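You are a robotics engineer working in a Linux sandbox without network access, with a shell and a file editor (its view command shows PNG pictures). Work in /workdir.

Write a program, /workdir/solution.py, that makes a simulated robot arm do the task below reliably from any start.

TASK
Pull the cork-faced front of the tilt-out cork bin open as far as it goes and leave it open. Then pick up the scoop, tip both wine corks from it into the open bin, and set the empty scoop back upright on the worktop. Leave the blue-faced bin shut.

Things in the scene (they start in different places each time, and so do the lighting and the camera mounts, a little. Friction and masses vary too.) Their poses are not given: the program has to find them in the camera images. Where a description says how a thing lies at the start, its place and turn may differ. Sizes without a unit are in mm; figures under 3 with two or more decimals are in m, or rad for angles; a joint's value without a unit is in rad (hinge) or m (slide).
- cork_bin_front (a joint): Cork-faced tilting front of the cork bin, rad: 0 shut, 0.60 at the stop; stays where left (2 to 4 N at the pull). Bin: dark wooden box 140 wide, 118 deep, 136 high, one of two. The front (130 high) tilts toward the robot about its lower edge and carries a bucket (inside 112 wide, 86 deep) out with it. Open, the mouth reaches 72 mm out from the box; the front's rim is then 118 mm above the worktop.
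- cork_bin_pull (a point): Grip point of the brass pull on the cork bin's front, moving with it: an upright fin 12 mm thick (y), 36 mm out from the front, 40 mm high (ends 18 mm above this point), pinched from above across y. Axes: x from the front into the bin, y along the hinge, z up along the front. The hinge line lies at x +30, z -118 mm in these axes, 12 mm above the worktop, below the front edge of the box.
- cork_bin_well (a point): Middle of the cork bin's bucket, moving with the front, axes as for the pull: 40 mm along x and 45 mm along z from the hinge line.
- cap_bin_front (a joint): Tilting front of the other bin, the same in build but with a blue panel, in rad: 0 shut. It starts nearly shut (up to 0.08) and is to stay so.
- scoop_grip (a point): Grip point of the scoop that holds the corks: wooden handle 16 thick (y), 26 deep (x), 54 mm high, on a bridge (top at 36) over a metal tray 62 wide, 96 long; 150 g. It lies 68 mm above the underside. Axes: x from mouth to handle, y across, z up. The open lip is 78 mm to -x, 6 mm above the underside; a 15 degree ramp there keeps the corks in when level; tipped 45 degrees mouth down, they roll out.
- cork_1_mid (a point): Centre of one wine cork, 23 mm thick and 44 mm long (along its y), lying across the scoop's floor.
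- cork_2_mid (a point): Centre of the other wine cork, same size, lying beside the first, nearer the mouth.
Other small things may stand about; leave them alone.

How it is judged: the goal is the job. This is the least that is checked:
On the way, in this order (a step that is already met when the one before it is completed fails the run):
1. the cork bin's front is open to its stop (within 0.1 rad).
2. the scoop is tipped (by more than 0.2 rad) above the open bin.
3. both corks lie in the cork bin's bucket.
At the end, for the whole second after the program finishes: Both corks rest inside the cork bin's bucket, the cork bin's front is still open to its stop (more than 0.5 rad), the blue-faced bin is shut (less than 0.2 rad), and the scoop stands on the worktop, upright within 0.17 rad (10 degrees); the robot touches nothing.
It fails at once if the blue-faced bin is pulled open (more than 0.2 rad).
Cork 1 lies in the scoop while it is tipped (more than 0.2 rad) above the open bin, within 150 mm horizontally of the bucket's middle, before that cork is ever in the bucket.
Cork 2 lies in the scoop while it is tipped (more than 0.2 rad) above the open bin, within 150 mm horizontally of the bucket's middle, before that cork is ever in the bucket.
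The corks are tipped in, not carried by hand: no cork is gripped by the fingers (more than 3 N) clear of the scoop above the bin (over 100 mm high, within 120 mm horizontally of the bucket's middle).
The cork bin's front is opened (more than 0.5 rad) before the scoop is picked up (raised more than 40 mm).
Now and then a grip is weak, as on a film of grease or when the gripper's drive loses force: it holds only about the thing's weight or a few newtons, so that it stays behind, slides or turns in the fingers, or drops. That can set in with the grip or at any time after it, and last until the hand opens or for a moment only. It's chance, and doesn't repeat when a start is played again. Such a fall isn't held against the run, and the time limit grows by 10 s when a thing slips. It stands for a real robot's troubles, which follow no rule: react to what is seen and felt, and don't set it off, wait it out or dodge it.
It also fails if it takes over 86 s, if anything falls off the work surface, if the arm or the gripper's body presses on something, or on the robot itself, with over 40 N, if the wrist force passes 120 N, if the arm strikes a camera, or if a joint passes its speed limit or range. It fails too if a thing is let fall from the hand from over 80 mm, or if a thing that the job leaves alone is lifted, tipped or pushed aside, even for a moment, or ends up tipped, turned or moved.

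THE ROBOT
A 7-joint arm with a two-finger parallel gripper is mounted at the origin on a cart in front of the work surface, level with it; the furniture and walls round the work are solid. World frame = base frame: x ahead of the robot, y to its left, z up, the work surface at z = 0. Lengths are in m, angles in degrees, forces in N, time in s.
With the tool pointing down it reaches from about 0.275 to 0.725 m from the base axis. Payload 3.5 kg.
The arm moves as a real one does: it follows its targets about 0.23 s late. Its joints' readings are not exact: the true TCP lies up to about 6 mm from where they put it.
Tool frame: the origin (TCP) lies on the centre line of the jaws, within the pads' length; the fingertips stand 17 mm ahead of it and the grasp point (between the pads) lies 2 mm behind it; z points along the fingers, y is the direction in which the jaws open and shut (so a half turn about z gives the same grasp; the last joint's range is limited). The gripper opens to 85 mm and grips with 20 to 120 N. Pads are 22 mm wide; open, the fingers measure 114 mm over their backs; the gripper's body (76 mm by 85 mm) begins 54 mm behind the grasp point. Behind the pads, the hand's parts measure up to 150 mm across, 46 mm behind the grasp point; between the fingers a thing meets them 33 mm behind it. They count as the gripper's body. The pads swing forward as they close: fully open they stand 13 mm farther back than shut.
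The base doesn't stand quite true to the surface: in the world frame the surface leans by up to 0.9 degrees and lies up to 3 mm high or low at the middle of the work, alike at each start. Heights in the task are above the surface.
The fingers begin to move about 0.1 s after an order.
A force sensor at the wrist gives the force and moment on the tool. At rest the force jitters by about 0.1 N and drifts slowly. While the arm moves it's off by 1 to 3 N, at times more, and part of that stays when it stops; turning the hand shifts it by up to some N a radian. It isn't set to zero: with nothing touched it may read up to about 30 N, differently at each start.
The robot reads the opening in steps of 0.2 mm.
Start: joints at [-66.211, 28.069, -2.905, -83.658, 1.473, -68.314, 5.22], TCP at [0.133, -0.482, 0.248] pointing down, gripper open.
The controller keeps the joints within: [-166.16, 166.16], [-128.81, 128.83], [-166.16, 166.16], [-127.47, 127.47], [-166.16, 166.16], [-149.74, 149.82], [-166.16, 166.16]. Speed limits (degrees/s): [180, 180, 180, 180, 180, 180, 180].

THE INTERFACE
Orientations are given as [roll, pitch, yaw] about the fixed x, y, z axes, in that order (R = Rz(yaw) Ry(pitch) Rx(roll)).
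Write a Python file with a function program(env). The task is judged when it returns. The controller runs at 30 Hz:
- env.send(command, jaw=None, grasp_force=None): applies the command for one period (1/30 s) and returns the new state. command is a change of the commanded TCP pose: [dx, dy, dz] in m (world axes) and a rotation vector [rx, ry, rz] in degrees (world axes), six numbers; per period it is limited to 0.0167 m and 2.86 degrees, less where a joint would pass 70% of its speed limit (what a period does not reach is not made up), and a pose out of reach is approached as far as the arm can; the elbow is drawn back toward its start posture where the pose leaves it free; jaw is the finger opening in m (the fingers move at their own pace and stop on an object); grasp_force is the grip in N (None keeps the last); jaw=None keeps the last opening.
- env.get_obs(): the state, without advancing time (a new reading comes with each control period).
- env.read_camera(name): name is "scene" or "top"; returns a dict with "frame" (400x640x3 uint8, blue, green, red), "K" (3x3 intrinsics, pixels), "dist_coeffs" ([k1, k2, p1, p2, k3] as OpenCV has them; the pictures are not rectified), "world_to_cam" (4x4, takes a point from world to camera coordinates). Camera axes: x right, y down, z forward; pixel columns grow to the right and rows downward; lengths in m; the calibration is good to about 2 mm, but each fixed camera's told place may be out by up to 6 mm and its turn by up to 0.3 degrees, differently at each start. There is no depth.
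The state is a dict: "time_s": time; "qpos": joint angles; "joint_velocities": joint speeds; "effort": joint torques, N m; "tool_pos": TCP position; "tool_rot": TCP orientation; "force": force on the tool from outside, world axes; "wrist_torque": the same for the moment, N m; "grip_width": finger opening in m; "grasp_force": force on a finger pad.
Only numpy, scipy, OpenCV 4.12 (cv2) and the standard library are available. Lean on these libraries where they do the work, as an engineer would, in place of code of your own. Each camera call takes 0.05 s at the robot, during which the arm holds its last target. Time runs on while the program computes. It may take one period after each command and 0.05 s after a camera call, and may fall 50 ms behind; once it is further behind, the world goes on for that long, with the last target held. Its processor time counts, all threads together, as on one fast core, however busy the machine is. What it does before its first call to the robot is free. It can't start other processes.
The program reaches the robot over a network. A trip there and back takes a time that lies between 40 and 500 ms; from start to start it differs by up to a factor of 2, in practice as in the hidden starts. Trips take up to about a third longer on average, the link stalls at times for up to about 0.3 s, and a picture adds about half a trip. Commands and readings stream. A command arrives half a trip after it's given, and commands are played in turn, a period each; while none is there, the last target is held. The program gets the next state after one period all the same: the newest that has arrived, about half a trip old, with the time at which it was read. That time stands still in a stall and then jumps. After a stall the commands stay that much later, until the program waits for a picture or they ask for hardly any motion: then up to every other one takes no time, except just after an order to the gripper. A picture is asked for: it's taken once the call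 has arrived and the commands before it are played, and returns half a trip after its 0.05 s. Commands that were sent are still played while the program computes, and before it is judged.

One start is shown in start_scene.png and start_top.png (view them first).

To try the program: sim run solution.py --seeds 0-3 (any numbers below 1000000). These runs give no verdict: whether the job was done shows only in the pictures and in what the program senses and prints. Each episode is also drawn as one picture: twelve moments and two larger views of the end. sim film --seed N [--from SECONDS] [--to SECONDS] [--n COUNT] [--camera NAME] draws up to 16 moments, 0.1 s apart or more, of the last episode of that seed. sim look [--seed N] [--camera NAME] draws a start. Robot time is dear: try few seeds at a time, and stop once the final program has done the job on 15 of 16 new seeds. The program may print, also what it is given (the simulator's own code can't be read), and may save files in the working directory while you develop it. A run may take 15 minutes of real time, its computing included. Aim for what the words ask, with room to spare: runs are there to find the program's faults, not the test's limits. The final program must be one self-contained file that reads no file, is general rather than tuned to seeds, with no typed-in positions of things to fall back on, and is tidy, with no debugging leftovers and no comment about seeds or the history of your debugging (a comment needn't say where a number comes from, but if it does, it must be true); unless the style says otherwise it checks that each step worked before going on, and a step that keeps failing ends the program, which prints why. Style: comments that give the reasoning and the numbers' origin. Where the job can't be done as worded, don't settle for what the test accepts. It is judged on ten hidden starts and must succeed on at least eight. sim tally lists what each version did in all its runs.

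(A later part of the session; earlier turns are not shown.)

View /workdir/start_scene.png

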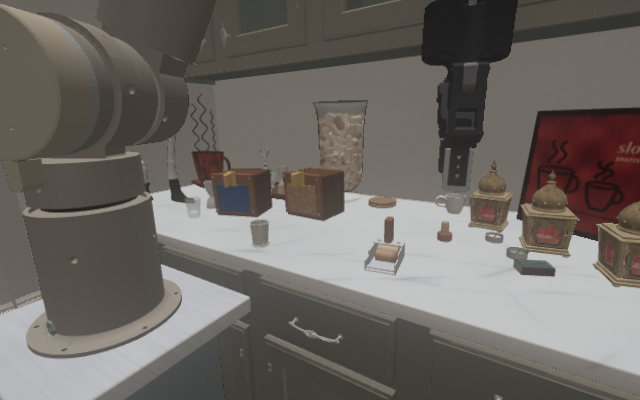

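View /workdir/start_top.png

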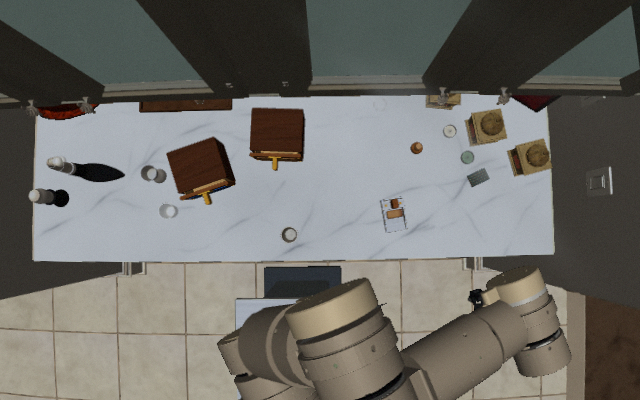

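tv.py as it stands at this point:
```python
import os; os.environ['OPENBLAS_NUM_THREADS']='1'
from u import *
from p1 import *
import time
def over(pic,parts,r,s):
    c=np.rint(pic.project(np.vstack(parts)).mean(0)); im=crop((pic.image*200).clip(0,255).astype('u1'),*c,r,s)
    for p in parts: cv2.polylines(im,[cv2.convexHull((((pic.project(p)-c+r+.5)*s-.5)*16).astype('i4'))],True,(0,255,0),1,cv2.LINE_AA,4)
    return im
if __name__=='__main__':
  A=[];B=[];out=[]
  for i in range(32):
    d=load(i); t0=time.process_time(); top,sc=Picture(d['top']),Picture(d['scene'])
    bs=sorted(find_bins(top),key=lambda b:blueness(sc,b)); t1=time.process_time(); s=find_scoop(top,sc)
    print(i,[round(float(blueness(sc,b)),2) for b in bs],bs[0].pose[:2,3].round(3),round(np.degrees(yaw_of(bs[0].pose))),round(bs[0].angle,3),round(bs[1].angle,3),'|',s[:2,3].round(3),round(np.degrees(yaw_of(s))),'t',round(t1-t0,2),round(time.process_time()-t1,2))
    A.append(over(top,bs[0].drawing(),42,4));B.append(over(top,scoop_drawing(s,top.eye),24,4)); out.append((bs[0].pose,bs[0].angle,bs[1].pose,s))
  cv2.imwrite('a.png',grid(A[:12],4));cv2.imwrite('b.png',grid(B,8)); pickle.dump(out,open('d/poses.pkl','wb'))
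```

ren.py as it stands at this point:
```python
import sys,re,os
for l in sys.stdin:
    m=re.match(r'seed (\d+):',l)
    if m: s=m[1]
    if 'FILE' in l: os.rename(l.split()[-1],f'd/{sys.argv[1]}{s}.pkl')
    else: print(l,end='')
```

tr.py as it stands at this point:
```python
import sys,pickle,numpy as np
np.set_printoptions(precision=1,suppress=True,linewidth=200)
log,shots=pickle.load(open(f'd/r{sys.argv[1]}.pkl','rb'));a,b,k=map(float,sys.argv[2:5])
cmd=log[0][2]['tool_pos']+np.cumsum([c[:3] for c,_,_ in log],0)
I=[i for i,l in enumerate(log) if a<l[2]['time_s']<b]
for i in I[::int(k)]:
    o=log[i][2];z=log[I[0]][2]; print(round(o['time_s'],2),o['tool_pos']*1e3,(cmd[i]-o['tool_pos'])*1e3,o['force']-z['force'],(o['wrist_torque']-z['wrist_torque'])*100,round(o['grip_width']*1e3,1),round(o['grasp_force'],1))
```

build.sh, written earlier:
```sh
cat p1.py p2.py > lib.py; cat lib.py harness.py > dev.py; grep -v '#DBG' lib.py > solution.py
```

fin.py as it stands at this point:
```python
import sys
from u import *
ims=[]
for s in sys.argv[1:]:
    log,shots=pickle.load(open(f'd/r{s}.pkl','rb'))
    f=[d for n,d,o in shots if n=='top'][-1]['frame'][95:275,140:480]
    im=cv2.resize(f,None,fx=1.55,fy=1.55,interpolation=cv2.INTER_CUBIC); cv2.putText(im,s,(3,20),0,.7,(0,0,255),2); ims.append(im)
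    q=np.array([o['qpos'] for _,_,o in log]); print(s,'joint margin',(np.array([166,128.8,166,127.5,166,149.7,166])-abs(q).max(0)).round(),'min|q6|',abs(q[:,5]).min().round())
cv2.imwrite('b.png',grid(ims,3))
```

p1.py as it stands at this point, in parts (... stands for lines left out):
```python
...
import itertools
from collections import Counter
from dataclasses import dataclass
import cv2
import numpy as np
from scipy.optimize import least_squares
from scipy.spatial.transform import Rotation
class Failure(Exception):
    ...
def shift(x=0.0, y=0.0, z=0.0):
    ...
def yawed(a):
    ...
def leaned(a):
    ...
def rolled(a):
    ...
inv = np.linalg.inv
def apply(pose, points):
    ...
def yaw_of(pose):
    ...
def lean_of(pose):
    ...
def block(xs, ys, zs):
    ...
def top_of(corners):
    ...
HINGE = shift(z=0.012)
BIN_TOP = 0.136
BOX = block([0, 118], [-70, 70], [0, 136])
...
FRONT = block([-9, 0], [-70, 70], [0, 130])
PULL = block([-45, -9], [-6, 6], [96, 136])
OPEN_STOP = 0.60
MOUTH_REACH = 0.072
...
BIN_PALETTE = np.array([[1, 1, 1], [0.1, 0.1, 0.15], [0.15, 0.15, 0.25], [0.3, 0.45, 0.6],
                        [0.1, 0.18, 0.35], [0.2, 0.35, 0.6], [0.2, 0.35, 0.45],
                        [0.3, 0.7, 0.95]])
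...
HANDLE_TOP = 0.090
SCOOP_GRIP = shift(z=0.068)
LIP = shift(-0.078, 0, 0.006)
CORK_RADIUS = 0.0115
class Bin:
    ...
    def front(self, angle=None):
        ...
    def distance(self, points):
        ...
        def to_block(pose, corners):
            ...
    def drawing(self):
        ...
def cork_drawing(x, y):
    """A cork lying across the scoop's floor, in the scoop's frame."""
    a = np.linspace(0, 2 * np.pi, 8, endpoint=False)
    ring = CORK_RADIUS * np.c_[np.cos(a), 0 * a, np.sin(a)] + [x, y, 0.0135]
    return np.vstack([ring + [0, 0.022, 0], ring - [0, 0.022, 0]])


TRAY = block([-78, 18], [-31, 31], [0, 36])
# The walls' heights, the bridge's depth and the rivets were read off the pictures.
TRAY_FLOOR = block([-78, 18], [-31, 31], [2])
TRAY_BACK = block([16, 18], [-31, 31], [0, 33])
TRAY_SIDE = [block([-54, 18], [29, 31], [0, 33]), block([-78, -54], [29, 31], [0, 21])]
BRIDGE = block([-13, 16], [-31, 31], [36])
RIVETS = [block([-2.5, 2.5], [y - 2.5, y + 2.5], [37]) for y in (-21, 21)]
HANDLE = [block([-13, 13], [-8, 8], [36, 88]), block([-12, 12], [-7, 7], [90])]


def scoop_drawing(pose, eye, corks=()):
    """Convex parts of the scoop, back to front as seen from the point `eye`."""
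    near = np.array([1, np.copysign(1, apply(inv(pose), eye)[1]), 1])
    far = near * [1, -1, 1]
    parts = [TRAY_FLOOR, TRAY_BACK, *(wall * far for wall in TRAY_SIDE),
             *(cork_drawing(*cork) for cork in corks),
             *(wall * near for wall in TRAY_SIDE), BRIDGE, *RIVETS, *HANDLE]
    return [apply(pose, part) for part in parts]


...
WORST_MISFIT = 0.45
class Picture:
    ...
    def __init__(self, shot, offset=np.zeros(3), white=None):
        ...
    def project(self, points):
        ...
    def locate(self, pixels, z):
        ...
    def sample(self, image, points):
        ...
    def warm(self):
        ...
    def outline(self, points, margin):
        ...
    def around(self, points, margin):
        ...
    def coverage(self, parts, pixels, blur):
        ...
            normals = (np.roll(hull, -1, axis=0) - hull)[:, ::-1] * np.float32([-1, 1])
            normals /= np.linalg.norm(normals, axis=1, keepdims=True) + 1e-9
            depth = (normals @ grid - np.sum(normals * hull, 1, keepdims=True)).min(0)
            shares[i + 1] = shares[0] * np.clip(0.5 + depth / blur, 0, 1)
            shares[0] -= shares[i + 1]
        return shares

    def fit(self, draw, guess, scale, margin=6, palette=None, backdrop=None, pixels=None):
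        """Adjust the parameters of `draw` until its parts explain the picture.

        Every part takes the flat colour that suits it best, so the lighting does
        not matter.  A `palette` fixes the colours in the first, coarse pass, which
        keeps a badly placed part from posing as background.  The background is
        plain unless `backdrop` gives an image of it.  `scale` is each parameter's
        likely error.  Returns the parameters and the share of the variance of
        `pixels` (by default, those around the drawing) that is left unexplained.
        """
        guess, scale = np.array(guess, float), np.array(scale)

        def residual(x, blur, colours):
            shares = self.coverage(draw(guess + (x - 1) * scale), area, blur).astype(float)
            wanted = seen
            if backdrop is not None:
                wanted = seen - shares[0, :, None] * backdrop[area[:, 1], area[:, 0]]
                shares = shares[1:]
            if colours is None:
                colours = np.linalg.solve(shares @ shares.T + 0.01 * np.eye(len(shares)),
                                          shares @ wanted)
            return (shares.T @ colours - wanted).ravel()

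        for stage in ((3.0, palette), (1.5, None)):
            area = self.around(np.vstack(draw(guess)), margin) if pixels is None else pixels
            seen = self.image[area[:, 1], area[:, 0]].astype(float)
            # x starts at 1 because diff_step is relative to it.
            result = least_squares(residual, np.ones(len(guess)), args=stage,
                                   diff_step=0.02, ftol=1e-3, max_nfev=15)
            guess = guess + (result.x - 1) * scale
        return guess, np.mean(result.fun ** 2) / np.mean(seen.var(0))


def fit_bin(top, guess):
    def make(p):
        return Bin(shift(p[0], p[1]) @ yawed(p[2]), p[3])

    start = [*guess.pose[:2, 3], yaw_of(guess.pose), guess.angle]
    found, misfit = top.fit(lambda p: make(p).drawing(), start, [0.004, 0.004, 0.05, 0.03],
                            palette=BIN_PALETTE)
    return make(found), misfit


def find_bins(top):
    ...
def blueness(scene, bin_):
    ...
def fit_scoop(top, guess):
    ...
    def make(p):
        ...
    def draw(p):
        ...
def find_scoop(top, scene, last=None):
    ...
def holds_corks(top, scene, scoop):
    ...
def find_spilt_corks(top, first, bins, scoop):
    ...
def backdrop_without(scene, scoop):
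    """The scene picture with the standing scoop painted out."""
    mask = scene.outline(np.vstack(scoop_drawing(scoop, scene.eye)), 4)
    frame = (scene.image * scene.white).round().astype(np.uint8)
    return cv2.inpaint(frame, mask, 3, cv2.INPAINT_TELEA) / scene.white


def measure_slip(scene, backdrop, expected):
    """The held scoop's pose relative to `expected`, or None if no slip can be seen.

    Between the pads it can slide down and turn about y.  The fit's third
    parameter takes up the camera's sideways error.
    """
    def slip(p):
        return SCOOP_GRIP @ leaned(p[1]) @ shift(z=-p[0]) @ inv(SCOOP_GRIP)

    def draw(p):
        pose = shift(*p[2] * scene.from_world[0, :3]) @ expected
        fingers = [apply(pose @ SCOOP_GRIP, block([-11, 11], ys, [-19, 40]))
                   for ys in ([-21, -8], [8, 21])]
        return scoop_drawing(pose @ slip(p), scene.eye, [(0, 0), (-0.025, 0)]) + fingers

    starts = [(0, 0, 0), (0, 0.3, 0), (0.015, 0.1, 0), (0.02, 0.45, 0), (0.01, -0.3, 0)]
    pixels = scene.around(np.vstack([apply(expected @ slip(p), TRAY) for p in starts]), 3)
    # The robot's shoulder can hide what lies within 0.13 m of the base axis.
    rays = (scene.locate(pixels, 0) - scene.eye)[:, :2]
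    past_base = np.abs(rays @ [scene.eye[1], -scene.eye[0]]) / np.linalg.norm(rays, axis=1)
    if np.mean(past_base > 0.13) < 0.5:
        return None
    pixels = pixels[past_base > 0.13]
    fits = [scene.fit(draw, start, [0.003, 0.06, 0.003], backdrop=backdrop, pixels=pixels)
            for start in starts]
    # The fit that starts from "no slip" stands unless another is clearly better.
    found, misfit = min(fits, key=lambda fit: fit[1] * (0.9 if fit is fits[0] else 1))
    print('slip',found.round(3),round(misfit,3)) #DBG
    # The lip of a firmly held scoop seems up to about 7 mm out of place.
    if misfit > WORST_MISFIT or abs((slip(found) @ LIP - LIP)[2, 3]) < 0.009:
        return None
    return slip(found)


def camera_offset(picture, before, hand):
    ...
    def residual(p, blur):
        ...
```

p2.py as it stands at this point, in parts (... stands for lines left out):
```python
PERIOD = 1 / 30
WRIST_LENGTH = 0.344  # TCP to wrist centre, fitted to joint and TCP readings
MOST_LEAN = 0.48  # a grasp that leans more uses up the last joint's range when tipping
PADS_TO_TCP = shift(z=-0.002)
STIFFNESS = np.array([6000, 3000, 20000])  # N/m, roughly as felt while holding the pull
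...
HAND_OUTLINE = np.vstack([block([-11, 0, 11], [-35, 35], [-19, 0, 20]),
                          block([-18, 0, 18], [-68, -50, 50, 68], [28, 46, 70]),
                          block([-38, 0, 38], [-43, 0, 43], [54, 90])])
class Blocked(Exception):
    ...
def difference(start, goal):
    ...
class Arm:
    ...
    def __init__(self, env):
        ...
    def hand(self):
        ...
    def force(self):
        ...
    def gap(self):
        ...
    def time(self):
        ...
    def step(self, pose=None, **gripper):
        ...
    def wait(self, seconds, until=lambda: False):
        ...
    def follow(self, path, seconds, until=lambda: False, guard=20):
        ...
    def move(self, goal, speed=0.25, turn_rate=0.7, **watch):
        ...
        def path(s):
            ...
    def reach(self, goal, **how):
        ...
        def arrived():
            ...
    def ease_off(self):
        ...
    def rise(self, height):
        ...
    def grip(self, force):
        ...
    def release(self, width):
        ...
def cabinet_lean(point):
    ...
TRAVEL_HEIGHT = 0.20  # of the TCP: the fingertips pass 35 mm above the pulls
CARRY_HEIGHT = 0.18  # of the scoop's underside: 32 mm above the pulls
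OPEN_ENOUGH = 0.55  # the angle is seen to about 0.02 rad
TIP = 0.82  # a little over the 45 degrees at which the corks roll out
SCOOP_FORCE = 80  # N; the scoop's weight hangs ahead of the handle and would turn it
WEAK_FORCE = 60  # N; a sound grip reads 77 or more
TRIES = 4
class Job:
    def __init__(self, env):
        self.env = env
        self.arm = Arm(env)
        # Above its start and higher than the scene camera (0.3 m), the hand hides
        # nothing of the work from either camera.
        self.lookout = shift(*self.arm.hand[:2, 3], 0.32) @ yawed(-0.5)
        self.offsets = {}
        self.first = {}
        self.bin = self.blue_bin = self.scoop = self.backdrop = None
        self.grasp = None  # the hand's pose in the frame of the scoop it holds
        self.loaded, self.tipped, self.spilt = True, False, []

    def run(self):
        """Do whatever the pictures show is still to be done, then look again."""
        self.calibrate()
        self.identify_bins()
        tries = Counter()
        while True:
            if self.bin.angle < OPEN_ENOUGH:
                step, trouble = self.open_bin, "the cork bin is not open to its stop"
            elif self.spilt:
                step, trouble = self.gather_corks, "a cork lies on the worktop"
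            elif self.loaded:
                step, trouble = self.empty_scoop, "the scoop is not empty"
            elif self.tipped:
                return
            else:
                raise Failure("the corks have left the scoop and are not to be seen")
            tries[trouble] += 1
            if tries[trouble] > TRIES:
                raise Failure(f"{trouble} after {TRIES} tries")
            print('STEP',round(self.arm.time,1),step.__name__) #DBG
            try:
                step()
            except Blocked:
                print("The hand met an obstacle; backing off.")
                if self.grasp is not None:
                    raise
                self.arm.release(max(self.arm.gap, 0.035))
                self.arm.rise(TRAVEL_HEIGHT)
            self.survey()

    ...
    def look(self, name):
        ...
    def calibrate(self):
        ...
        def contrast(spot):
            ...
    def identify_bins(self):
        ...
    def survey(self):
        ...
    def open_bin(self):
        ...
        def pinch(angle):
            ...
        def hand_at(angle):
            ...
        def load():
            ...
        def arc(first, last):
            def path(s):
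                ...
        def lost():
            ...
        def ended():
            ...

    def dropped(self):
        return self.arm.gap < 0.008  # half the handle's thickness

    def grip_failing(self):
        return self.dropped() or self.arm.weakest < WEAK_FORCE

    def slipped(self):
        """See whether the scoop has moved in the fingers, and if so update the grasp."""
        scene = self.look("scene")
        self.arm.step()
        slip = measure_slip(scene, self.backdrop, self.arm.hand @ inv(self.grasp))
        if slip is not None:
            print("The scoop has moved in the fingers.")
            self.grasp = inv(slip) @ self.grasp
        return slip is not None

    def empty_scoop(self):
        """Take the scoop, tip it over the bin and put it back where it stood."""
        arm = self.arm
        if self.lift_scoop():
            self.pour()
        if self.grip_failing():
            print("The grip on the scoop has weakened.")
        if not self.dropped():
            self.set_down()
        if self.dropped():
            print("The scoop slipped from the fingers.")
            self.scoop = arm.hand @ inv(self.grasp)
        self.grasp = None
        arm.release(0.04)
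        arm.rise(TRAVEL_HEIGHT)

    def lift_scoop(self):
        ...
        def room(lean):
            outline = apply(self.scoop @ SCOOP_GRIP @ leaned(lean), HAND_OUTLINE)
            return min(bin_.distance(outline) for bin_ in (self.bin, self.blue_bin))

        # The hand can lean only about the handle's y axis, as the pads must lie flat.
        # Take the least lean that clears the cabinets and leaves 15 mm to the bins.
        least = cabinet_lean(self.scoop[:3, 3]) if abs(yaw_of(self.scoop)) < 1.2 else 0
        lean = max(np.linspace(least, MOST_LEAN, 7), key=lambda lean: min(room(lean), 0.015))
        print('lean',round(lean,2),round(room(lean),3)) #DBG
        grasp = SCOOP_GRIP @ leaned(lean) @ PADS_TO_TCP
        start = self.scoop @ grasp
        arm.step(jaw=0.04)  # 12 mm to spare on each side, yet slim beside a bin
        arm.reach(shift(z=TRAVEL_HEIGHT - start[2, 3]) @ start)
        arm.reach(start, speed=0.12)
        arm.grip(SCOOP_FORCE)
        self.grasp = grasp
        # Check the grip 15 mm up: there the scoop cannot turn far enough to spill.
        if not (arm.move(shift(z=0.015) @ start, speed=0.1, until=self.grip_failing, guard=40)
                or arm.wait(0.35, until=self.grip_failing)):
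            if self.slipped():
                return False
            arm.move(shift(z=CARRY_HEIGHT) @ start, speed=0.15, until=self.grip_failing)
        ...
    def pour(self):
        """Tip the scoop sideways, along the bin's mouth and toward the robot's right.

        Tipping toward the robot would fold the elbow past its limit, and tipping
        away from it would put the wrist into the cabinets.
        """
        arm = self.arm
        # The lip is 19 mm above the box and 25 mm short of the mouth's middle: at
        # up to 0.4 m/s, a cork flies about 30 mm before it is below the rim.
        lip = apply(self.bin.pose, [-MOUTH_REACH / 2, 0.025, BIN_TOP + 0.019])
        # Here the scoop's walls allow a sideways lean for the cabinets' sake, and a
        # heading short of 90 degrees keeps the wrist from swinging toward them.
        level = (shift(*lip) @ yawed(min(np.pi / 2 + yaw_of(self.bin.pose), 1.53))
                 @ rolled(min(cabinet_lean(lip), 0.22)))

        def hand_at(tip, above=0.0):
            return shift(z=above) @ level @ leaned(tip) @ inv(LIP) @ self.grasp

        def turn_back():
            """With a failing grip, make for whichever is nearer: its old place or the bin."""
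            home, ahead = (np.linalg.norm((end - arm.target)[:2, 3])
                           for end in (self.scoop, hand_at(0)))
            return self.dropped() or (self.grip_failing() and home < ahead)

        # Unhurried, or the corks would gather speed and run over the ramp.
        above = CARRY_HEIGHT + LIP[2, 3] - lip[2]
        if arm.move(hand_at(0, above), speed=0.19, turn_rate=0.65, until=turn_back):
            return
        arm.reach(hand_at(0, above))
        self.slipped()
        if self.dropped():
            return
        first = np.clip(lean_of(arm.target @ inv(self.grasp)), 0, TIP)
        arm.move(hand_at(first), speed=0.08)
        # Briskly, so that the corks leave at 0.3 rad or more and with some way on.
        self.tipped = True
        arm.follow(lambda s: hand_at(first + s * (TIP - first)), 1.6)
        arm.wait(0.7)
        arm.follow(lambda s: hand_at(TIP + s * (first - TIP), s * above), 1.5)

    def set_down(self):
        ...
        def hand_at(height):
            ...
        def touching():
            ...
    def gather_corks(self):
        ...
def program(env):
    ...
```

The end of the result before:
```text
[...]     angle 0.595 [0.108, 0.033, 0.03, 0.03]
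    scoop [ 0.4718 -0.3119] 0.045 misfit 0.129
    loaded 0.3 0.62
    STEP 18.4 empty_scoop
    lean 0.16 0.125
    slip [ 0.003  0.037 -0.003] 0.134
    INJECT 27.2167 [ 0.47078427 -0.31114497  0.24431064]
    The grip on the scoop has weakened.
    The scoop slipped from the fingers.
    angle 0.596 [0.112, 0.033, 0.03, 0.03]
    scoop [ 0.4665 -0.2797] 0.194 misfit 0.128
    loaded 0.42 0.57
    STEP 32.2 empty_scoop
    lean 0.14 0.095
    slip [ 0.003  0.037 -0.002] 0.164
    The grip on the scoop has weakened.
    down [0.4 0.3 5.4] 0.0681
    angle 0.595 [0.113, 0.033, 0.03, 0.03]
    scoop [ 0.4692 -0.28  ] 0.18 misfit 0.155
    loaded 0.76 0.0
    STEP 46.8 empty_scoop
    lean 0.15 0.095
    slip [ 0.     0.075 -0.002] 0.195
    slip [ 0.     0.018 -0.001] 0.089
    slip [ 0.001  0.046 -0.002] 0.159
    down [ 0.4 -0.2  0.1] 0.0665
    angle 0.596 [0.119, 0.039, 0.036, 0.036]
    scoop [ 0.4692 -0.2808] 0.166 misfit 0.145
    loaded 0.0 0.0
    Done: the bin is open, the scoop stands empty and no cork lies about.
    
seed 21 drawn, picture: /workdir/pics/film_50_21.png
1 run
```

```bash
cd /workdir; cat > ds.py <<'E'
from tv import *
import lib,io,contextlib
from lib import *
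def hand(o):
    p=shift(*o['tool_pos']);p[:3,:3]=Rotation.from_euler('xyz',o['tool_rot'],degrees=True).as_matrix()*[1,-1,-1];return p
def cases(seeds):
  out=[]
  for s in seeds:
   with contextlib.redirect_stdout(io.StringIO()):
    log,shots=pickle.load(open(f'd/r{s}.pkl','rb')); off={};w={}
    for n in('top','scene'):
        sc=[x for x in shots if x[0]==n]; b=Picture(sc[0][1]); w[n]=b.white; off[n]=camera_offset(Picture(sc[1][1],white=b.white),b,hand(sc[1][2]))
    for n,d,o in shots[4:]:
        P=Picture(d,off[n],w[n])
        if n=='top': top=P
        elif o['tool_pos'][0]<.2:
            G=[x for _,_,x in log if x['time_s']>o['time_s'] and x['grasp_force']>50]
            if not G: break
            S=find_scoop(top,P); bg=backdrop_without(P,S); g=SCOOP_GRIP@leaned(lean_of(hand(G[0])))@PADS_TO_TCP; out.append((s,'rest',P,bg,S))
        else:
            E=hand(o)@inv(g); out.append((s,'lift' if E[2,3]<.03 else 'down' if E[2,3]<.08 else 'bin',P,bg,E))
  return out
if __name__=='__main__':
  C=cases([9,0,1,2,3,8,12,14,15,16,20,21,26,28,31]); pickle.dump(C,open('d/cases.pkl','wb'))
E
python3 ds.py; cat > ev.py <<'E'
from ds import *
import sys
C=pickle.load(open('d/cases.pkl','rb'));last=None;ims=[]
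for s,k,P,bg,E in C:
    f=io.StringIO()
    with contextlib.redirect_stdout(f): r=measure_slip(P,bg,E)
    if s!=last: print('\n',s,end=': ');last=s
    v=f.getvalue().replace('[',' ').replace(']',' ').split()
    if v: print(k,f'{float(v[1])*1e3:.0f}/{float(v[2]):.2f}','*'*(r is not None),end=' | ')
    if s in(9,15,20,28) and k!='bin' and sum(1 for x in ims if x[0]==(s,k))<1: ims.append(((s,k),over(P,scoop_drawing(E if r is None else E@r,P.eye,[(0,0),(-.025,0)]),30,8)))
cv2.imwrite('a.png',grid([x[1] for x in ims[:9]],3))
E
python3 ev.py
```

View /workdir/a.png

```text

 9: rest 3/0.06  | rest 3/0.06  | lift 4/0.11 * | rest 3/0.06  | lift 4/0.14 * | rest 3/0.07  | lift 4/0.14 * | rest 3/0.04  | lift 4/0.06  | bin -1/0.03  | down 3/0.02  | 
 0: rest -1/0.20 * | lift 1/0.02  | bin -1/0.07  | down 2/0.07  | 
 1: rest -1/0.01  | lift 0/0.02  | rest -1/0.02  | lift -0/0.00  | bin -1/0.02  | down -2/0.01  | 
 2: rest -1/0.07  | lift 1/0.01  | bin -2/0.01  | down -0/0.02  | 
 3: rest 0/0.06  | lift 1/0.04  | bin 2/-0.01  | down 1/0.03  | 
 8: rest 1/0.10  | lift 1/0.05  | down 2/0.07  | 
 12: rest 1/0.09  | lift 1/0.04  | bin 2/-0.01  | down -1/0.03  | 
 14: rest 1/0.02  | lift 1/0.04  | bin 0/-0.04  | down -0/0.03  | 
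 15: rest 1/0.00  | lift 7/0.09 * | bin 5/0.11 * | down 4/0.09 * | 
 16: rest 0/0.07  | lift 2/0.03  | bin 1/0.00  | down 2/0.02  | 
 20: rest 0/0.03  | lift 2/0.02  | rest -0/0.08  | lift 1/0.08  | bin 1/0.02  | down 0/0.01  | 
 21: rest 2/0.05  | lift 3/0.04  | rest 3/0.06  | lift 3/0.04  | rest 0/0.08  | lift 0/0.08  | bin 0/0.02  | down 1/0.05  | 
 26: rest -0/0.03  | lift 1/0.01  | bin 1/-0.02  | down -1/0.04  | 
 28: rest 1/0.07  | lift 0/0.06  | bin -1/0.03  | down 1/0.05  | 
 31: rest 2/0.02  | lift 2/0.03  | bin 3/-0.01  | down -0/0.03  |
```

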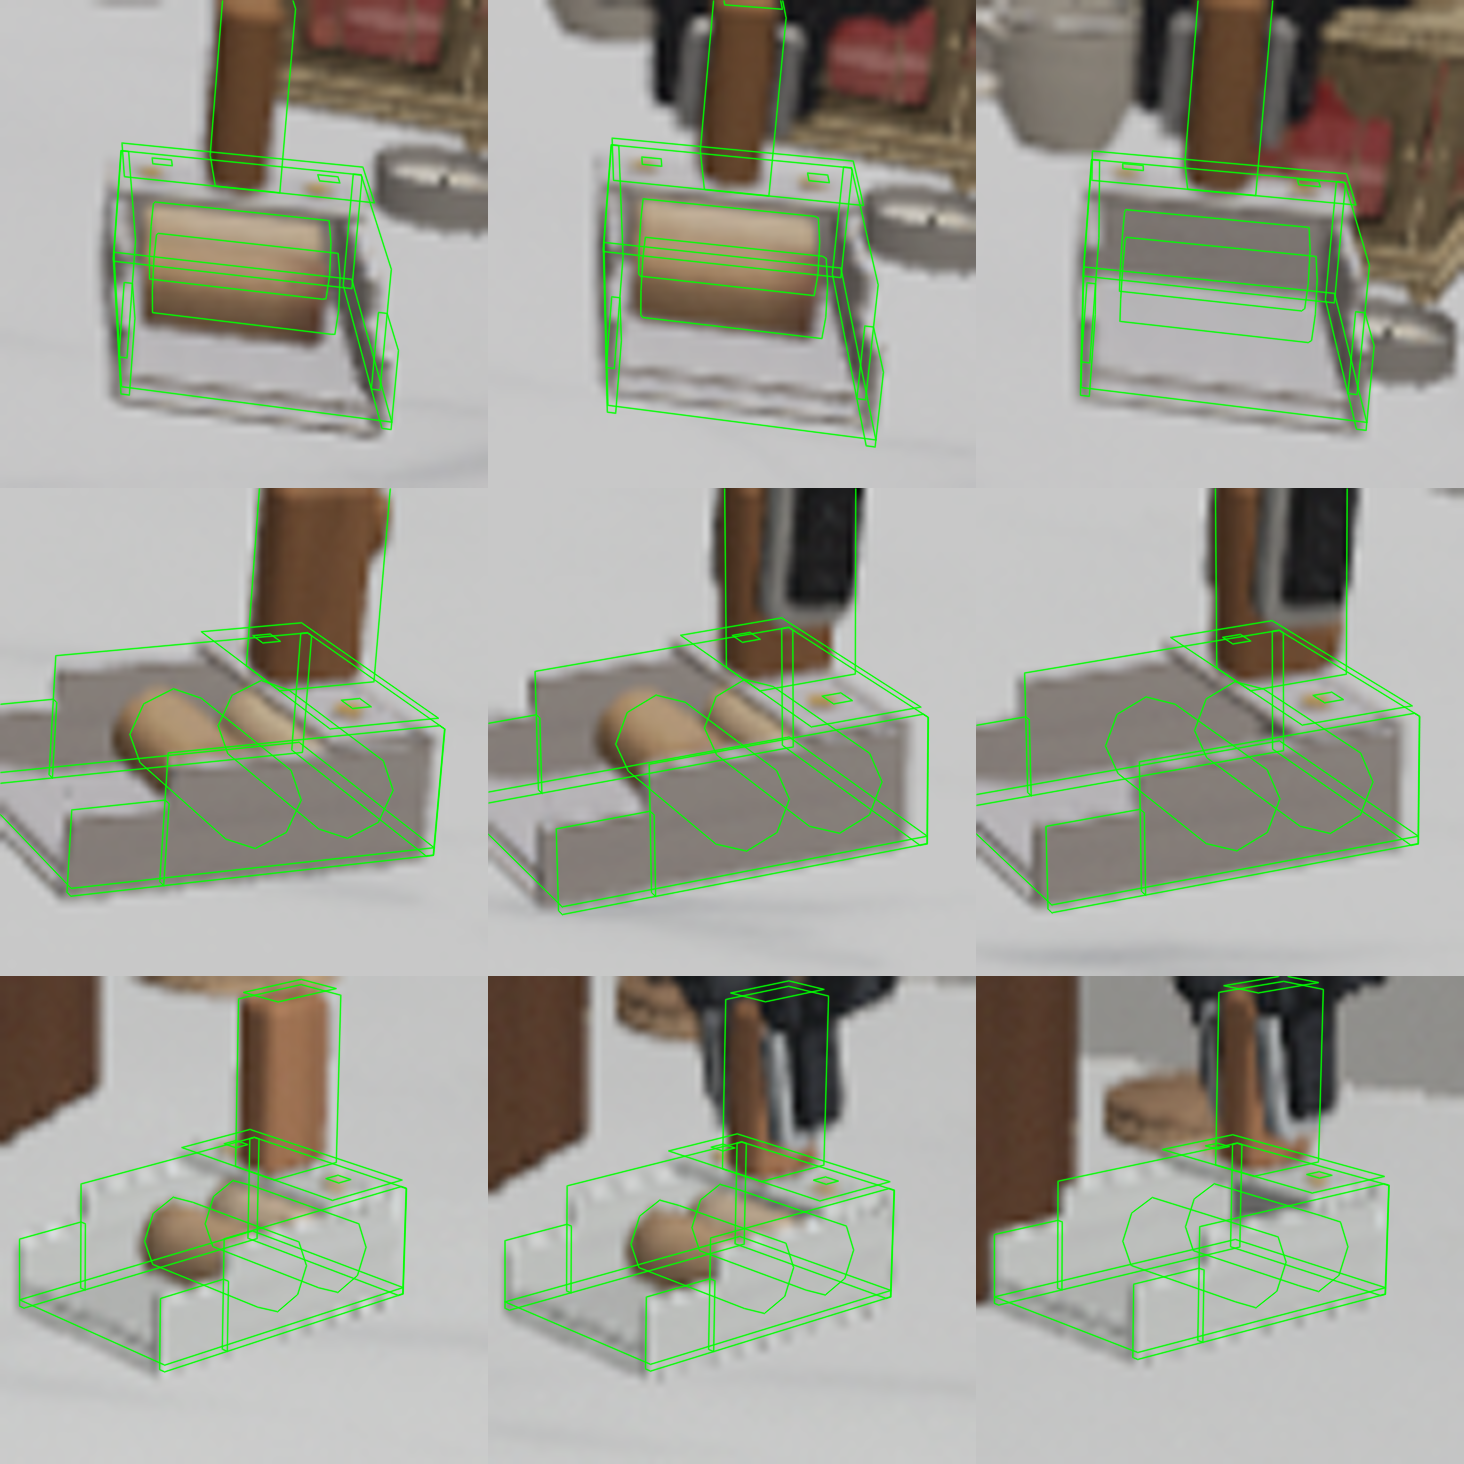

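```bash
cd /workdir; python3 - <<'E'
s=open('p1.py').read()
s=s.replace("TRAY_BACK = block([16, 18], [-31, 31], [0, 33])","TRAY_BACK = block([16, 18], [-31, 31], [0, 31])\nTRAY_FRONT = block([-78], [-31, 31], [-1, 8])")
s=s.replace("[29, 31], [0, 33]), block([-78, -54], [29, 31], [0, 21])","[29, 31], [0, 31]), block([-78, -54], [29, 31], [0, 20])")
s=s.replace("BRIDGE = block([-13, 16], [-31, 31], [36])","BRIDGE = block([-13, 16], [-31, 31], [31, 36])")
s=s.replace("*(wall * near for wall in TRAY_SIDE), BRIDGE, *RIVETS, *HANDLE]","TRAY_FRONT, *(wall * near for wall in TRAY_SIDE),\n             BRIDGE, top_of(BRIDGE), *RIVETS, *HANDLE]")
s=s.replace("*(cork_drawing(*cork) for cork in corks),","*(part for cork in corks for part in cork_drawing(*cork)),")
s=s.replace('''"""A cork lying across the scoop's floor, in the scoop's frame."""''','''"""A cork lying across the scoop's floor, and its brighter top, in the scoop's frame."""''')
s=s.replace("    return np.vstack([ring + [0, 0.022, 0], ring - [0, 0.022, 0]])","    cork = np.vstack([ring + [0, 0.022, 0], ring - [0, 0.022, 0]])\n    return cork, cork[cork[:, 2] > 0.02]")
s=s.replace("[(0, 0), (-0.025, 0)]) + fingers","corks) + fingers").replace("        return scoop_drawing(pose @ slip(p)","        corks = [(p[3], 0), (p[3] - 0.025, 0)]\n        return scoop_drawing(pose @ slip(p)")
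s=s.replace("starts = [(0, 0, 0), (0, 0.3, 0), (0.015, 0.1, 0), (0.02, 0.45, 0), (0.01, -0.3, 0)]","starts = [(0, 0, 0, 0), (0, 0, 0, -0.02), (0, 0.3, 0, -0.02), (0.015, 0.1, 0, 0),\n              (0.02, 0.45, 0, 0), (0.01, -0.3, 0, 0)]")
s=s.replace("fits = [scene.fit(draw, start, [0.003, 0.06, 0.003], backdrop=backdrop, pixels=pixels)\n            for start in starts]","scale = [0.003, 0.06, 0.003, 0.004]\n    fits = [scene.fit(draw, start, scale, backdrop=backdrop, pixels=pixels) for start in starts]")
s=s.replace('''The fit's third
    parameter takes up the camera's sideways error.''','''Two more parameters take
    up the camera's sideways error and the corks' rolling.''')
open('p1.py','w').write(s)
E
sh build.sh; time python3 ev.py; python3 tv.py | awk '{print}' | grep misfit | awk '{print $NF}' | sort | tail -3
```

```text

 9: rest -1/0.07  | rest -1/0.07  | lift 0/0.06  | rest -1/0.07  | lift -0/0.08  | rest -0/0.07  | lift -1/0.10  | rest -1/0.06  | lift -1/0.08  | bin -3/0.02  | down 2/-0.03  | 
 0: rest -5/0.17  | lift 1/-0.03  | bin -4/0.07  | down 1/0.02  | 
 1: rest -1/-0.02  | lift -0/-0.00  | rest -2/-0.01  | lift -0/-0.02  | bin -1/0.00  | down -2/-0.02  | 
 2: rest -3/0.07  | lift 1/-0.00  | bin -2/0.00  | down -1/-0.01  | 
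 3: rest -3/0.08  | lift -2/0.07  | bin 1/0.01  | down -3/0.04  | 
 8: rest -2/0.05  | lift 0/0.01  | down -1/0.01  | 
 12: rest -0/0.07  | lift 0/0.04  | bin -0/0.00  | down -3/0.04  | 
 14: rest 1/-0.01  | lift 1/0.03  | bin 0/-0.04  | down -1/0.01  | 
 15: rest 2/-0.02  | lift 7/0.08 * | bin 3/0.09 * | down 4/0.07 * | 
 16: rest -3/0.07  | lift 1/-0.02  | bin 1/-0.02  | down -1/-0.01  | 
 20: rest 0/-0.00  | lift 0/0.02  | rest 1/-0.01  | lift 1/0.02  | bin -0/0.01  | down -0/-0.00  | 
 21: rest 1/0.02  | lift 2/-0.01  | rest -1/0.10  | lift 2/-0.00  | rest -1/0.07  | lift -0/0.04  | bin 0/-0.01  | down 0/0.00  | 
 26: rest -1/-0.01  | lift 0/-0.01  | bin -0/-0.00  | down -1/0.02  | 
 28: rest -1/0.01  | lift -2/0.04  | bin -2/0.02  | down -2/0.00  | 
 31: rest 1/-0.00  | lift 1/0.01  | bin 2/-0.02  | down -2/0.03  | 0.148
0.156
0.163

real	1m1.071s
user	1m0.635s
sys	0m0.277s
```

```bash
cd /workdir; python3 - <<'E'
s=open('p1.py').read()
a=s.index('    def fit(self'); b=s.index('def fit_bin')
s=s[:a]+'''    def residual(self, parts, pixels, blur, colours=None, backdrop=None):
        """The drawing's colours less the picture's.

        Unless `colours` are given, every part takes the flat colour that suits it
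        best, so the lighting does not matter.  The background is one more such
        part, unless `backdrop` gives an image of it.
        """
        u, v = pixels.T
        shares, seen = self.coverage(parts, pixels, blur).astype(float), self.image[v, u]
        if backdrop is not None:
            shares, seen = shares[1:], seen - shares[0, :, None] * backdrop[v, u]
        if colours is None:
            colours = np.linalg.solve(shares @ shares.T + 0.01 * np.eye(len(shares)),
                                      shares @ seen)
        return (shares.T @ colours - seen).ravel()

    def fit(self, draw, guess, scale, margin=6, palette=None, backdrop=None, pixels=None):
        """Adjust the parameters of `draw` until its parts explain the picture.

        `scale` is each parameter's likely error.  A `palette` fixes the colours in
        the first, coarse pass, which keeps a badly placed part from posing as
        background.  Returns the parameters and the share of the variance of
        `pixels` (by default, those around the drawing) that is left unexplained.
        """
        guess, scale = np.array(guess, float), np.array(scale)

        def residual(x, *args):
            return self.residual(draw(guess + (x - 1) * scale), *args, backdrop)

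        for blur, colours in ((3.0, palette), (1.5, None)):
            area = self.around(np.vstack(draw(guess)), margin) if pixels is None else pixels
            # x starts at 1 because diff_step is relative to it.
            result = least_squares(residual, np.ones(len(guess)), args=(area, blur, colours),
                                   diff_step=0.02, ftol=1e-3, max_nfev=15)
            guess = guess + (result.x - 1) * scale
        return guess, np.mean(result.fun ** 2) / self.image[area[:, 1], area[:, 0]].var(0).mean()


'''+s[b:]
a=s.index("    starts = [(0, 0, 0, 0)");b=s.index("    pixels = scene.around(np.vstack([apply(expected")
s=s[:a]+'''    starts = list(itertools.product([0, 0.01, 0.02], np.arange(-0.3, 0.5, 0.15), [0], [0, -0.02]))
'''+s[b:]
s=s.replace('''    scale = [0.003, 0.06, 0.003, 0.004]
    fits = [scene.fit(draw, start, scale, backdrop=backdrop, pixels=pixels) for start in starts]''','''    starts.sort(key=lambda p: np.sum(scene.residual(draw(p), pixels, 3.0, None, backdrop) ** 2))
    fits = [scene.fit(draw, start, [0.003, 0.06, 0.003, 0.004], backdrop=backdrop, pixels=pixels)
            for start in [(0, 0, 0, 0), *starts[:2]]]''')
s=s.replace("abs((slip(found) @ LIP - LIP)[2, 3]) < 0.009","lip_shift(slip(found)) < 0.009")
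s=s.replace("def measure_slip(",'''def lip_shift(slip):
    return abs((slip @ LIP - LIP)[2, 3])


def measure_slip(''')
open('p1.py','w').write(s)
s=open('p2.py').read()
a=s.index("    def slipped");b=s.index("    def empty_scoop")
s=s[:a]+'''    def check_grasp(self):
        """Update the grasp if the scoop has moved in the fingers; return its lip's shift."""
        scene = self.look("scene")
        self.arm.step()
        slip = measure_slip(scene, self.backdrop, self.arm.hand @ inv(self.grasp))
        self.arm.step()  # fresh readings, as the fit takes about half a second
        if slip is None:
            return 0.0
        print("The scoop has moved in the fingers.")
        self.grasp = inv(slip) @ self.grasp
        return lip_shift(slip)

'''+s[b:]
s=s.replace('''            if self.slipped():
                return False
''','''            if self.check_grasp() > self.sag_allowed and arm.time < LAST_REGRIP:
                # A slight sag that comes back is more likely the camera's error.
                self.sag_allowed = 0.02
                return False
''').replace("self.slipped()","self.check_grasp()")
s=s.replace("        self.loaded, self.tipped","        self.sag_allowed = 0.0\n        self.loaded, self.tipped")
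s=s.replace("        return self.dropped() or self.arm.weakest < WEAK_FORCE","""        \"\"\"Is the scoop lost, or weakly held while there is still time to grip afresh?\"\"\"
        return self.dropped() or (self.arm.weakest < WEAK_FORCE and self.arm.time < LAST_REGRIP)""")
s=s.replace('''        if self.grip_failing():
            print("The grip''','''        if arm.weakest < WEAK_FORCE:
            print("The grip''')
s=s.replace("TRIES = 4\n","""TRIES = 4
TIME_LIMIT = 86
LAST_REGRIP = TIME_LIMIT - 34  # a fresh grip costs about 12 s, and the rest of the job 22 s
LAST_SURVEY = TIME_LIMIT - 6  # standing clear and looking takes up to 5 s
""")
s=s.replace('''            self.survey()
''','''            if self.arm.time > LAST_SURVEY:
                raise Failure("there is no time left to check the last step")
            self.survey()
''')
open('p2.py','w').write(s)
E
sh build.sh; time python3 ev.py
cat > spill.txt <<'E'
_pour=Job.pour
def _spill(self):
    Job.pour=_pour
    L=shift(.42,-.36,.02)@yawed(-1.2)
    H=lambda a,z=0: shift(z=z)@L@leaned(a)@inv(LIP)@self.grasp
    self.arm.move(H(0,.12)); self.arm.move(H(0),speed=.15); self.arm.follow(lambda s:H(.4*s),1.2); self.arm.wait(.5); self.arm.move(H(0,.1))
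Job.pour=_spill; LAST_SURVEY=200
E
cat dev.py spill.txt > inj.py; sim run inj.py --seeds 22 | python3 ren.py r
```

```text

 9: rest -1/0.07  | rest -1/0.07  | lift 0/0.06  | rest -1/0.07  | lift -0/0.08  | rest -0/0.07  | lift -1/0.10  | rest -1/0.06  | lift -1/0.09  | bin -1/0.01  | down 2/-0.03  | 
 0: rest -6/0.21  | lift 1/-0.03  | bin -4/0.07  | down 1/0.02  | 
 1: rest -1/-0.03  | lift -0/-0.00  | rest -1/-0.03  | lift -1/-0.01  | bin -2/0.01  | down -2/-0.01  | 
 2: rest -3/0.06  | lift 1/0.00  | bin -2/0.00  | down -1/-0.01  | 
 3: rest -3/0.08  | lift -2/0.07  | bin 1/0.01  | down -3/0.04  | 
 8: rest -2/0.05  | lift -0/0.01  | down -1/0.01  | 
 12: rest 1/0.09  | lift 0/0.03  | bin -1/0.01  | down -3/0.04  | 
 14: rest 1/-0.01  | lift 1/0.03  | bin 0/-0.04  | down -1/0.01  | 
 15: rest 2/-0.02  | lift 6/0.08 * | bin 3/0.09 * | down 4/0.08 * | 
 16: rest -3/0.08  | lift 1/-0.02  | bin 1/-0.01  | down -1/-0.01  | 
 20: rest 1/-0.04  | lift 0/0.01  | rest 0/-0.03  | lift 1/0.02  | bin -1/0.02  | down -1/0.01  | 
 21: rest 1/0.02  | lift 2/-0.01  | rest 1/0.03  | lift 2/-0.00  | rest -1/-0.00  | lift -1/-0.03  | bin 0/-0.01  | down 0/0.01  | 
 26: rest -1/-0.01  | lift 0/-0.01  | bin -0/-0.00  | down -1/0.02  | 
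 28: rest -1/0.01  | lift -2/0.03  | bin -2/0.02  | down -2/0.00  | 
 31: rest 1/-0.00  | lift 1/0.02  | bin 2/-0.02  | down -2/0.03  | seed 22: ran (40.28 s, 2.51 s of it while the program computed)
  peaks (forces smoothed over 0.04 s; joint_speed as a share of its limit): {'wrist_N': 44.38, 'joint_speed': 0.48}
  printed:
    offset [-0.006   0.0017 -0.0004] 0.006
    offset [-0.0047  0.0053 -0.0046] 0.026
    bin [ 0.4834 -0.0549] 0.03
    STEP 3.5 open_bin
    pulled 0.65 (np.float64(15.706302333162785), array([-6.2635362 ,  2.36669403,  4.5608074 ])) [-0.0012  0.0037  0.0009] 0.011786
    angle 0.595 [0.08, 0.046, 0.045, 0.045]
    scoop [ 0.3924 -0.4427] -0.594 misfit 0.097
    loaded 0.36 0.05
    STEP 16.9 empty_scoop
    lean 0.0 0.247
    slip [ 0.001  0.002 -0.002 -0.003] 0.099
    slip [-0.    -0.009 -0.001  0.016] 0.095
    down [ 0.3 -0.1  1.4] 0.0666
    angle 0.595 [0.064, 0.046, 0.045, 0.045]
    Stopped: the scoop is not to be seen standing on the worktop.
    
seed 22 drawn, picture: /workdir/pics/film_51_22.png
1 run

real	0m27.243s
user	0m26.611s
sys	0m0.520s
```

View /workdir/pics/film_51_22.png

```bash
cd /workdir; python3 tr.py 22 31 37.5 6; cat > pk.py <<'E'
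import sys,pickle,numpy as np
for s in sys.argv[1:]:
    log,_=pickle.load(open(f'd/r{s}.pkl','rb')); O=[l[2] for l in log]
    F=np.linalg.norm([o['force']-O[0]['force'] for o in O],axis=1); w=np.array([o['grip_width'] for o in O]); g=np.array([o['grasp_force'] for o in O]); t=np.array([o['time_s'] for o in O])
    pull=(abs(w-.0118)<.0012); sc=abs(w-.0153)<.001; free=(g==0)&(w>.03)
    weak=t[sc&(g<60)&np.roll(sc,6)&np.roll(sc,-3)]
    print(s,'pull %.0f scoop %.0f (t=%.1f) free %.0f'%(F[pull].max(),F[sc].max(),t[sc][F[sc].argmax()],F[free].max()),'weak',weak[[0,-1]].round(1) if len(weak) else '')
E
python3 pk.py 22
```

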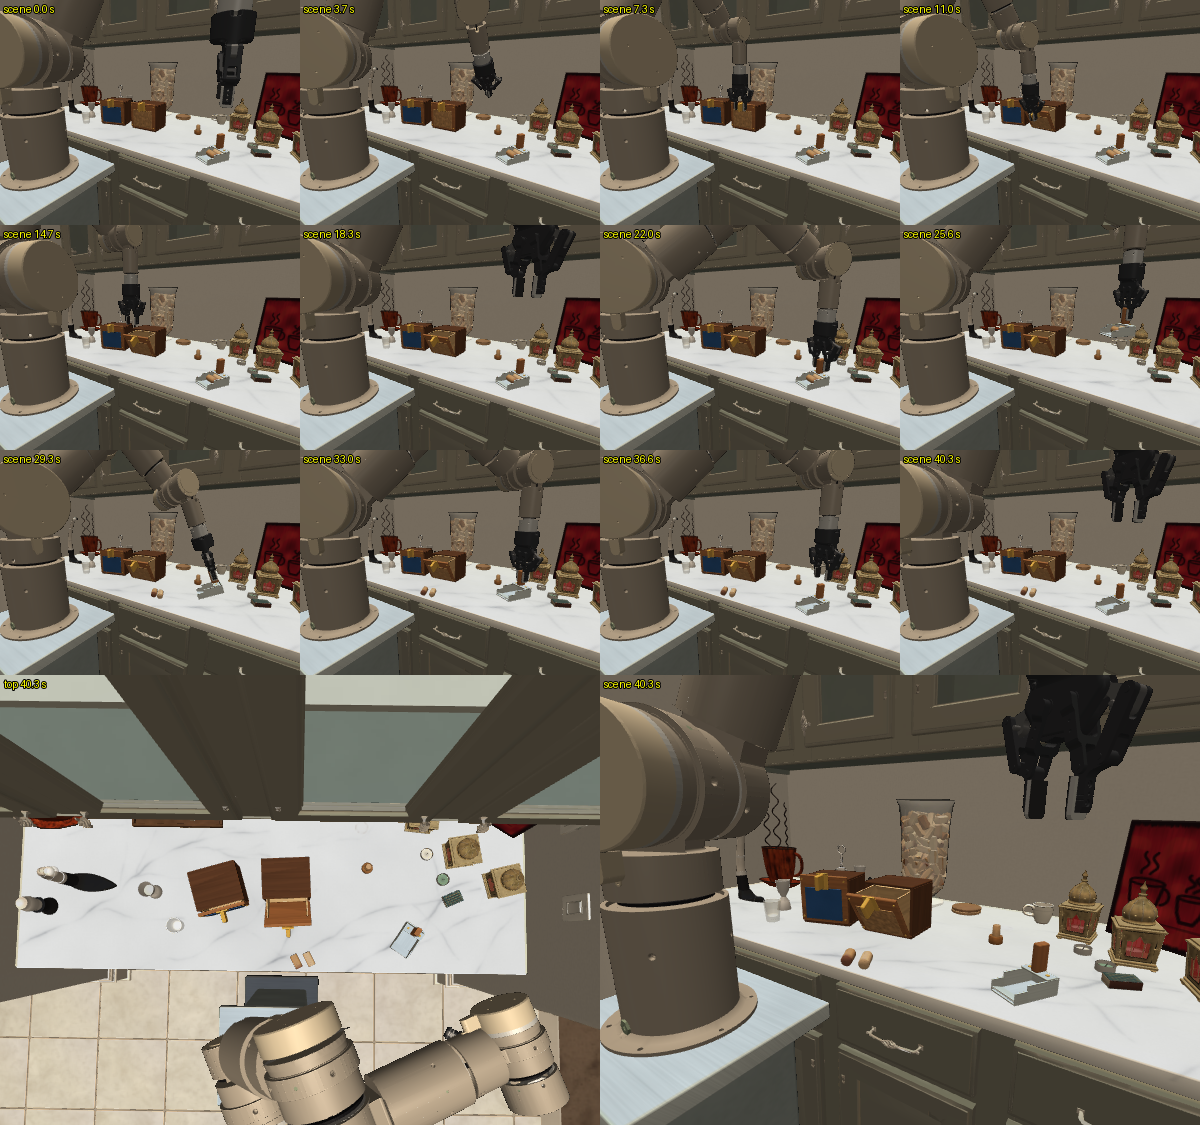

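```text
31.01 [ 394.6 -442.5  240.9] [-2.1 -0.2 -5.9] [0. 0. 0.] [0. 0. 0.] 15.1 77.9
31.21 [ 391.8 -442.7  240.8] [  0.7  -0.1 -39.2] [ 0.2  0.2 -0. ] [-4.  -1.4 -0.1] 15.1 77.9
31.41 [ 391.  -444.1  218.9] [  1.5   1.4 -58.4] [ 0.8 -0.1  0.4] [-6.2 -2.9  0.1] 15.1 77.9
31.61 [ 391.  -443.8  181.6] [  1.4   1.  -54.6] [ 1.1  0.3 -0.1] [-5.6 -8.2  0.6] 15.1 77.9
31.81 [ 390.7 -443.3  144. ] [  1.7   0.5 -28. ] [ 0.8  0.2 -0.8] [-7.6 -5.5  1.5] 15.1 77.9
32.01 [ 390.5 -442.7  121.6] [ 2.  -0.1 -5.6] [ 0.4  0.1 -1. ] [-4.3 -5.8  1.7] 15.1 77.9
32.96 [ 391.2 -442.9  116.2] [ 1.2  0.1 -0.2] [0.7 0.1 0.1] [-5.4 -5.1 -0.3] 15.1 77.9
33.16 [ 391.2 -442.9  116.2] [ 1.3  0.1 -7.5] [0.7 0.1 0.1] [-6.  -5.9  0.5] 15.1 77.9
33.36 [ 391.9 -443.6  113.4] [  0.5   0.9 -20.1] [0.9 0.2 0.5] [-6.9 -6.4  0.1] 15.1 77.9
33.56 [ 391.4 -443.   100.8] [  1.    0.2 -21.3] [ 1.1  0.2 -0.3] [-5.3 -7.3 -0.6] 15.1 77.9
33.76 [ 391.2 -442.8   86.2] [  1.2   0.  -10.2] [ 0.7  0.3 -0.1] [-5.8 -6.8  1.7] 15.1 77.9
33.96 [ 391.1 -442.7   78. ] [ 1.3 -0.  -2.7] [ 0.9  0.3 -0.2] [-4.9 -4.3  2.1] 15.1 77.9
34.16 [ 391.4 -443.1   76.6] [ 1.   0.4 -2.5] [0.8 0.4 0.1] [-6.8 -7.1 -0.2] 15.1 77.9
34.36 [ 391.4 -443.    75.1] [ 1.1  0.3 -2.7] [ 0.8  0.3 -0.1] [-3.9 -5.2 -0. ] 15.1 77.9
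34.57 [ 391.3 -442.9   73.4] [ 1.1  0.2 -2.9] [0.7 0.4 0.1] [-5.7 -5.9  0.6] 15.1 77.9
34.76 [ 391.3 -443.    71.8] [ 1.1  0.2 -2.9] [ 0.7  0.4 -0.1] [-4.9 -4.6  1.3] 15.1 77.9
34.96 [ 391.4 -443.    70. ] [ 1.1  0.3 -2.7] [ 0.8  0.3 -0.3] [-5.1 -5.3  0.3] 15.1 77.9
35.16 [ 391.4 -443.1   68.4] [ 1.   0.3 -2.1] [ 0.8 -0.1  0.2] [-7.5 -8.  -1.4] 15.1 77.9
35.36 [ 391.2 -442.9   67. ] [1.2 0.1 0.2] [0.9 0.3 0.1] [-5.4 -7.3  0. ] 15.1 77.9
35.56 [ 391.2 -442.8   66.6] [1.3 0.1 0.6] [0.9 0.  1.5] [ -6.1 -12.4   0.3] 15.1 78.2
35.76 [ 391.  -442.6   66.6] [ 1.4 -0.1  0.6] [1.  0.4 1.3] [-2.8 -4.7  0.7] 16.4 0.0
35.97 [ 390.9 -442.6   67. ] [ 1.5 -0.1  0.8] [0.9 0.3 1.5] [-4.8 -4.5  1.3] 40.0 0.0
36.16 [ 391.1 -442.8   67.4] [ 1.3  0.  23.5] [1.  0.2 1.4] [-4.3 -3.3  1.2] 40.0 0.0
36.36 [ 390.1 -441.9   77.8] [ 2.3 -0.8 55.8] [ 0.6 -0.2  1.7] [-4.8 -4.8  0. ] 40.0 0.0
36.56 [ 390.8 -443.4  113.3] [ 1.7  0.7 63. ] [0.8 0.3 1.9] [-5.1 -3.7  0.2] 40.0 0.0
36.76 [ 391.7 -443.3  155.9] [ 0.7  0.6 43.6] [0.8 0.4 1.6] [-4.3 -3.2 -0.5] 40.0 0.0
36.96 [ 392.4 -443.1  189.3] [-14.2  -1.8  17.4] [1.1 0.3 2.7] [-2.9 -4.7 -1.3] 40.0 0.0
37.16 [ 386.7 -443.9  201. ] [-54.7  -8.   27.2] [ 2.1 -0.1  1.3] [ -3.4 -14.3   1.2] 40.0 0.0
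37.36 [ 354.2 -449.   217.4] [-85.2 -12.4  40. ] [1.4 1.2 1.7] [-5.7 -7.5  2.3] 40.0 0.0
22 pull 46 scoop 27 (t=7.7) free 3 weak
```

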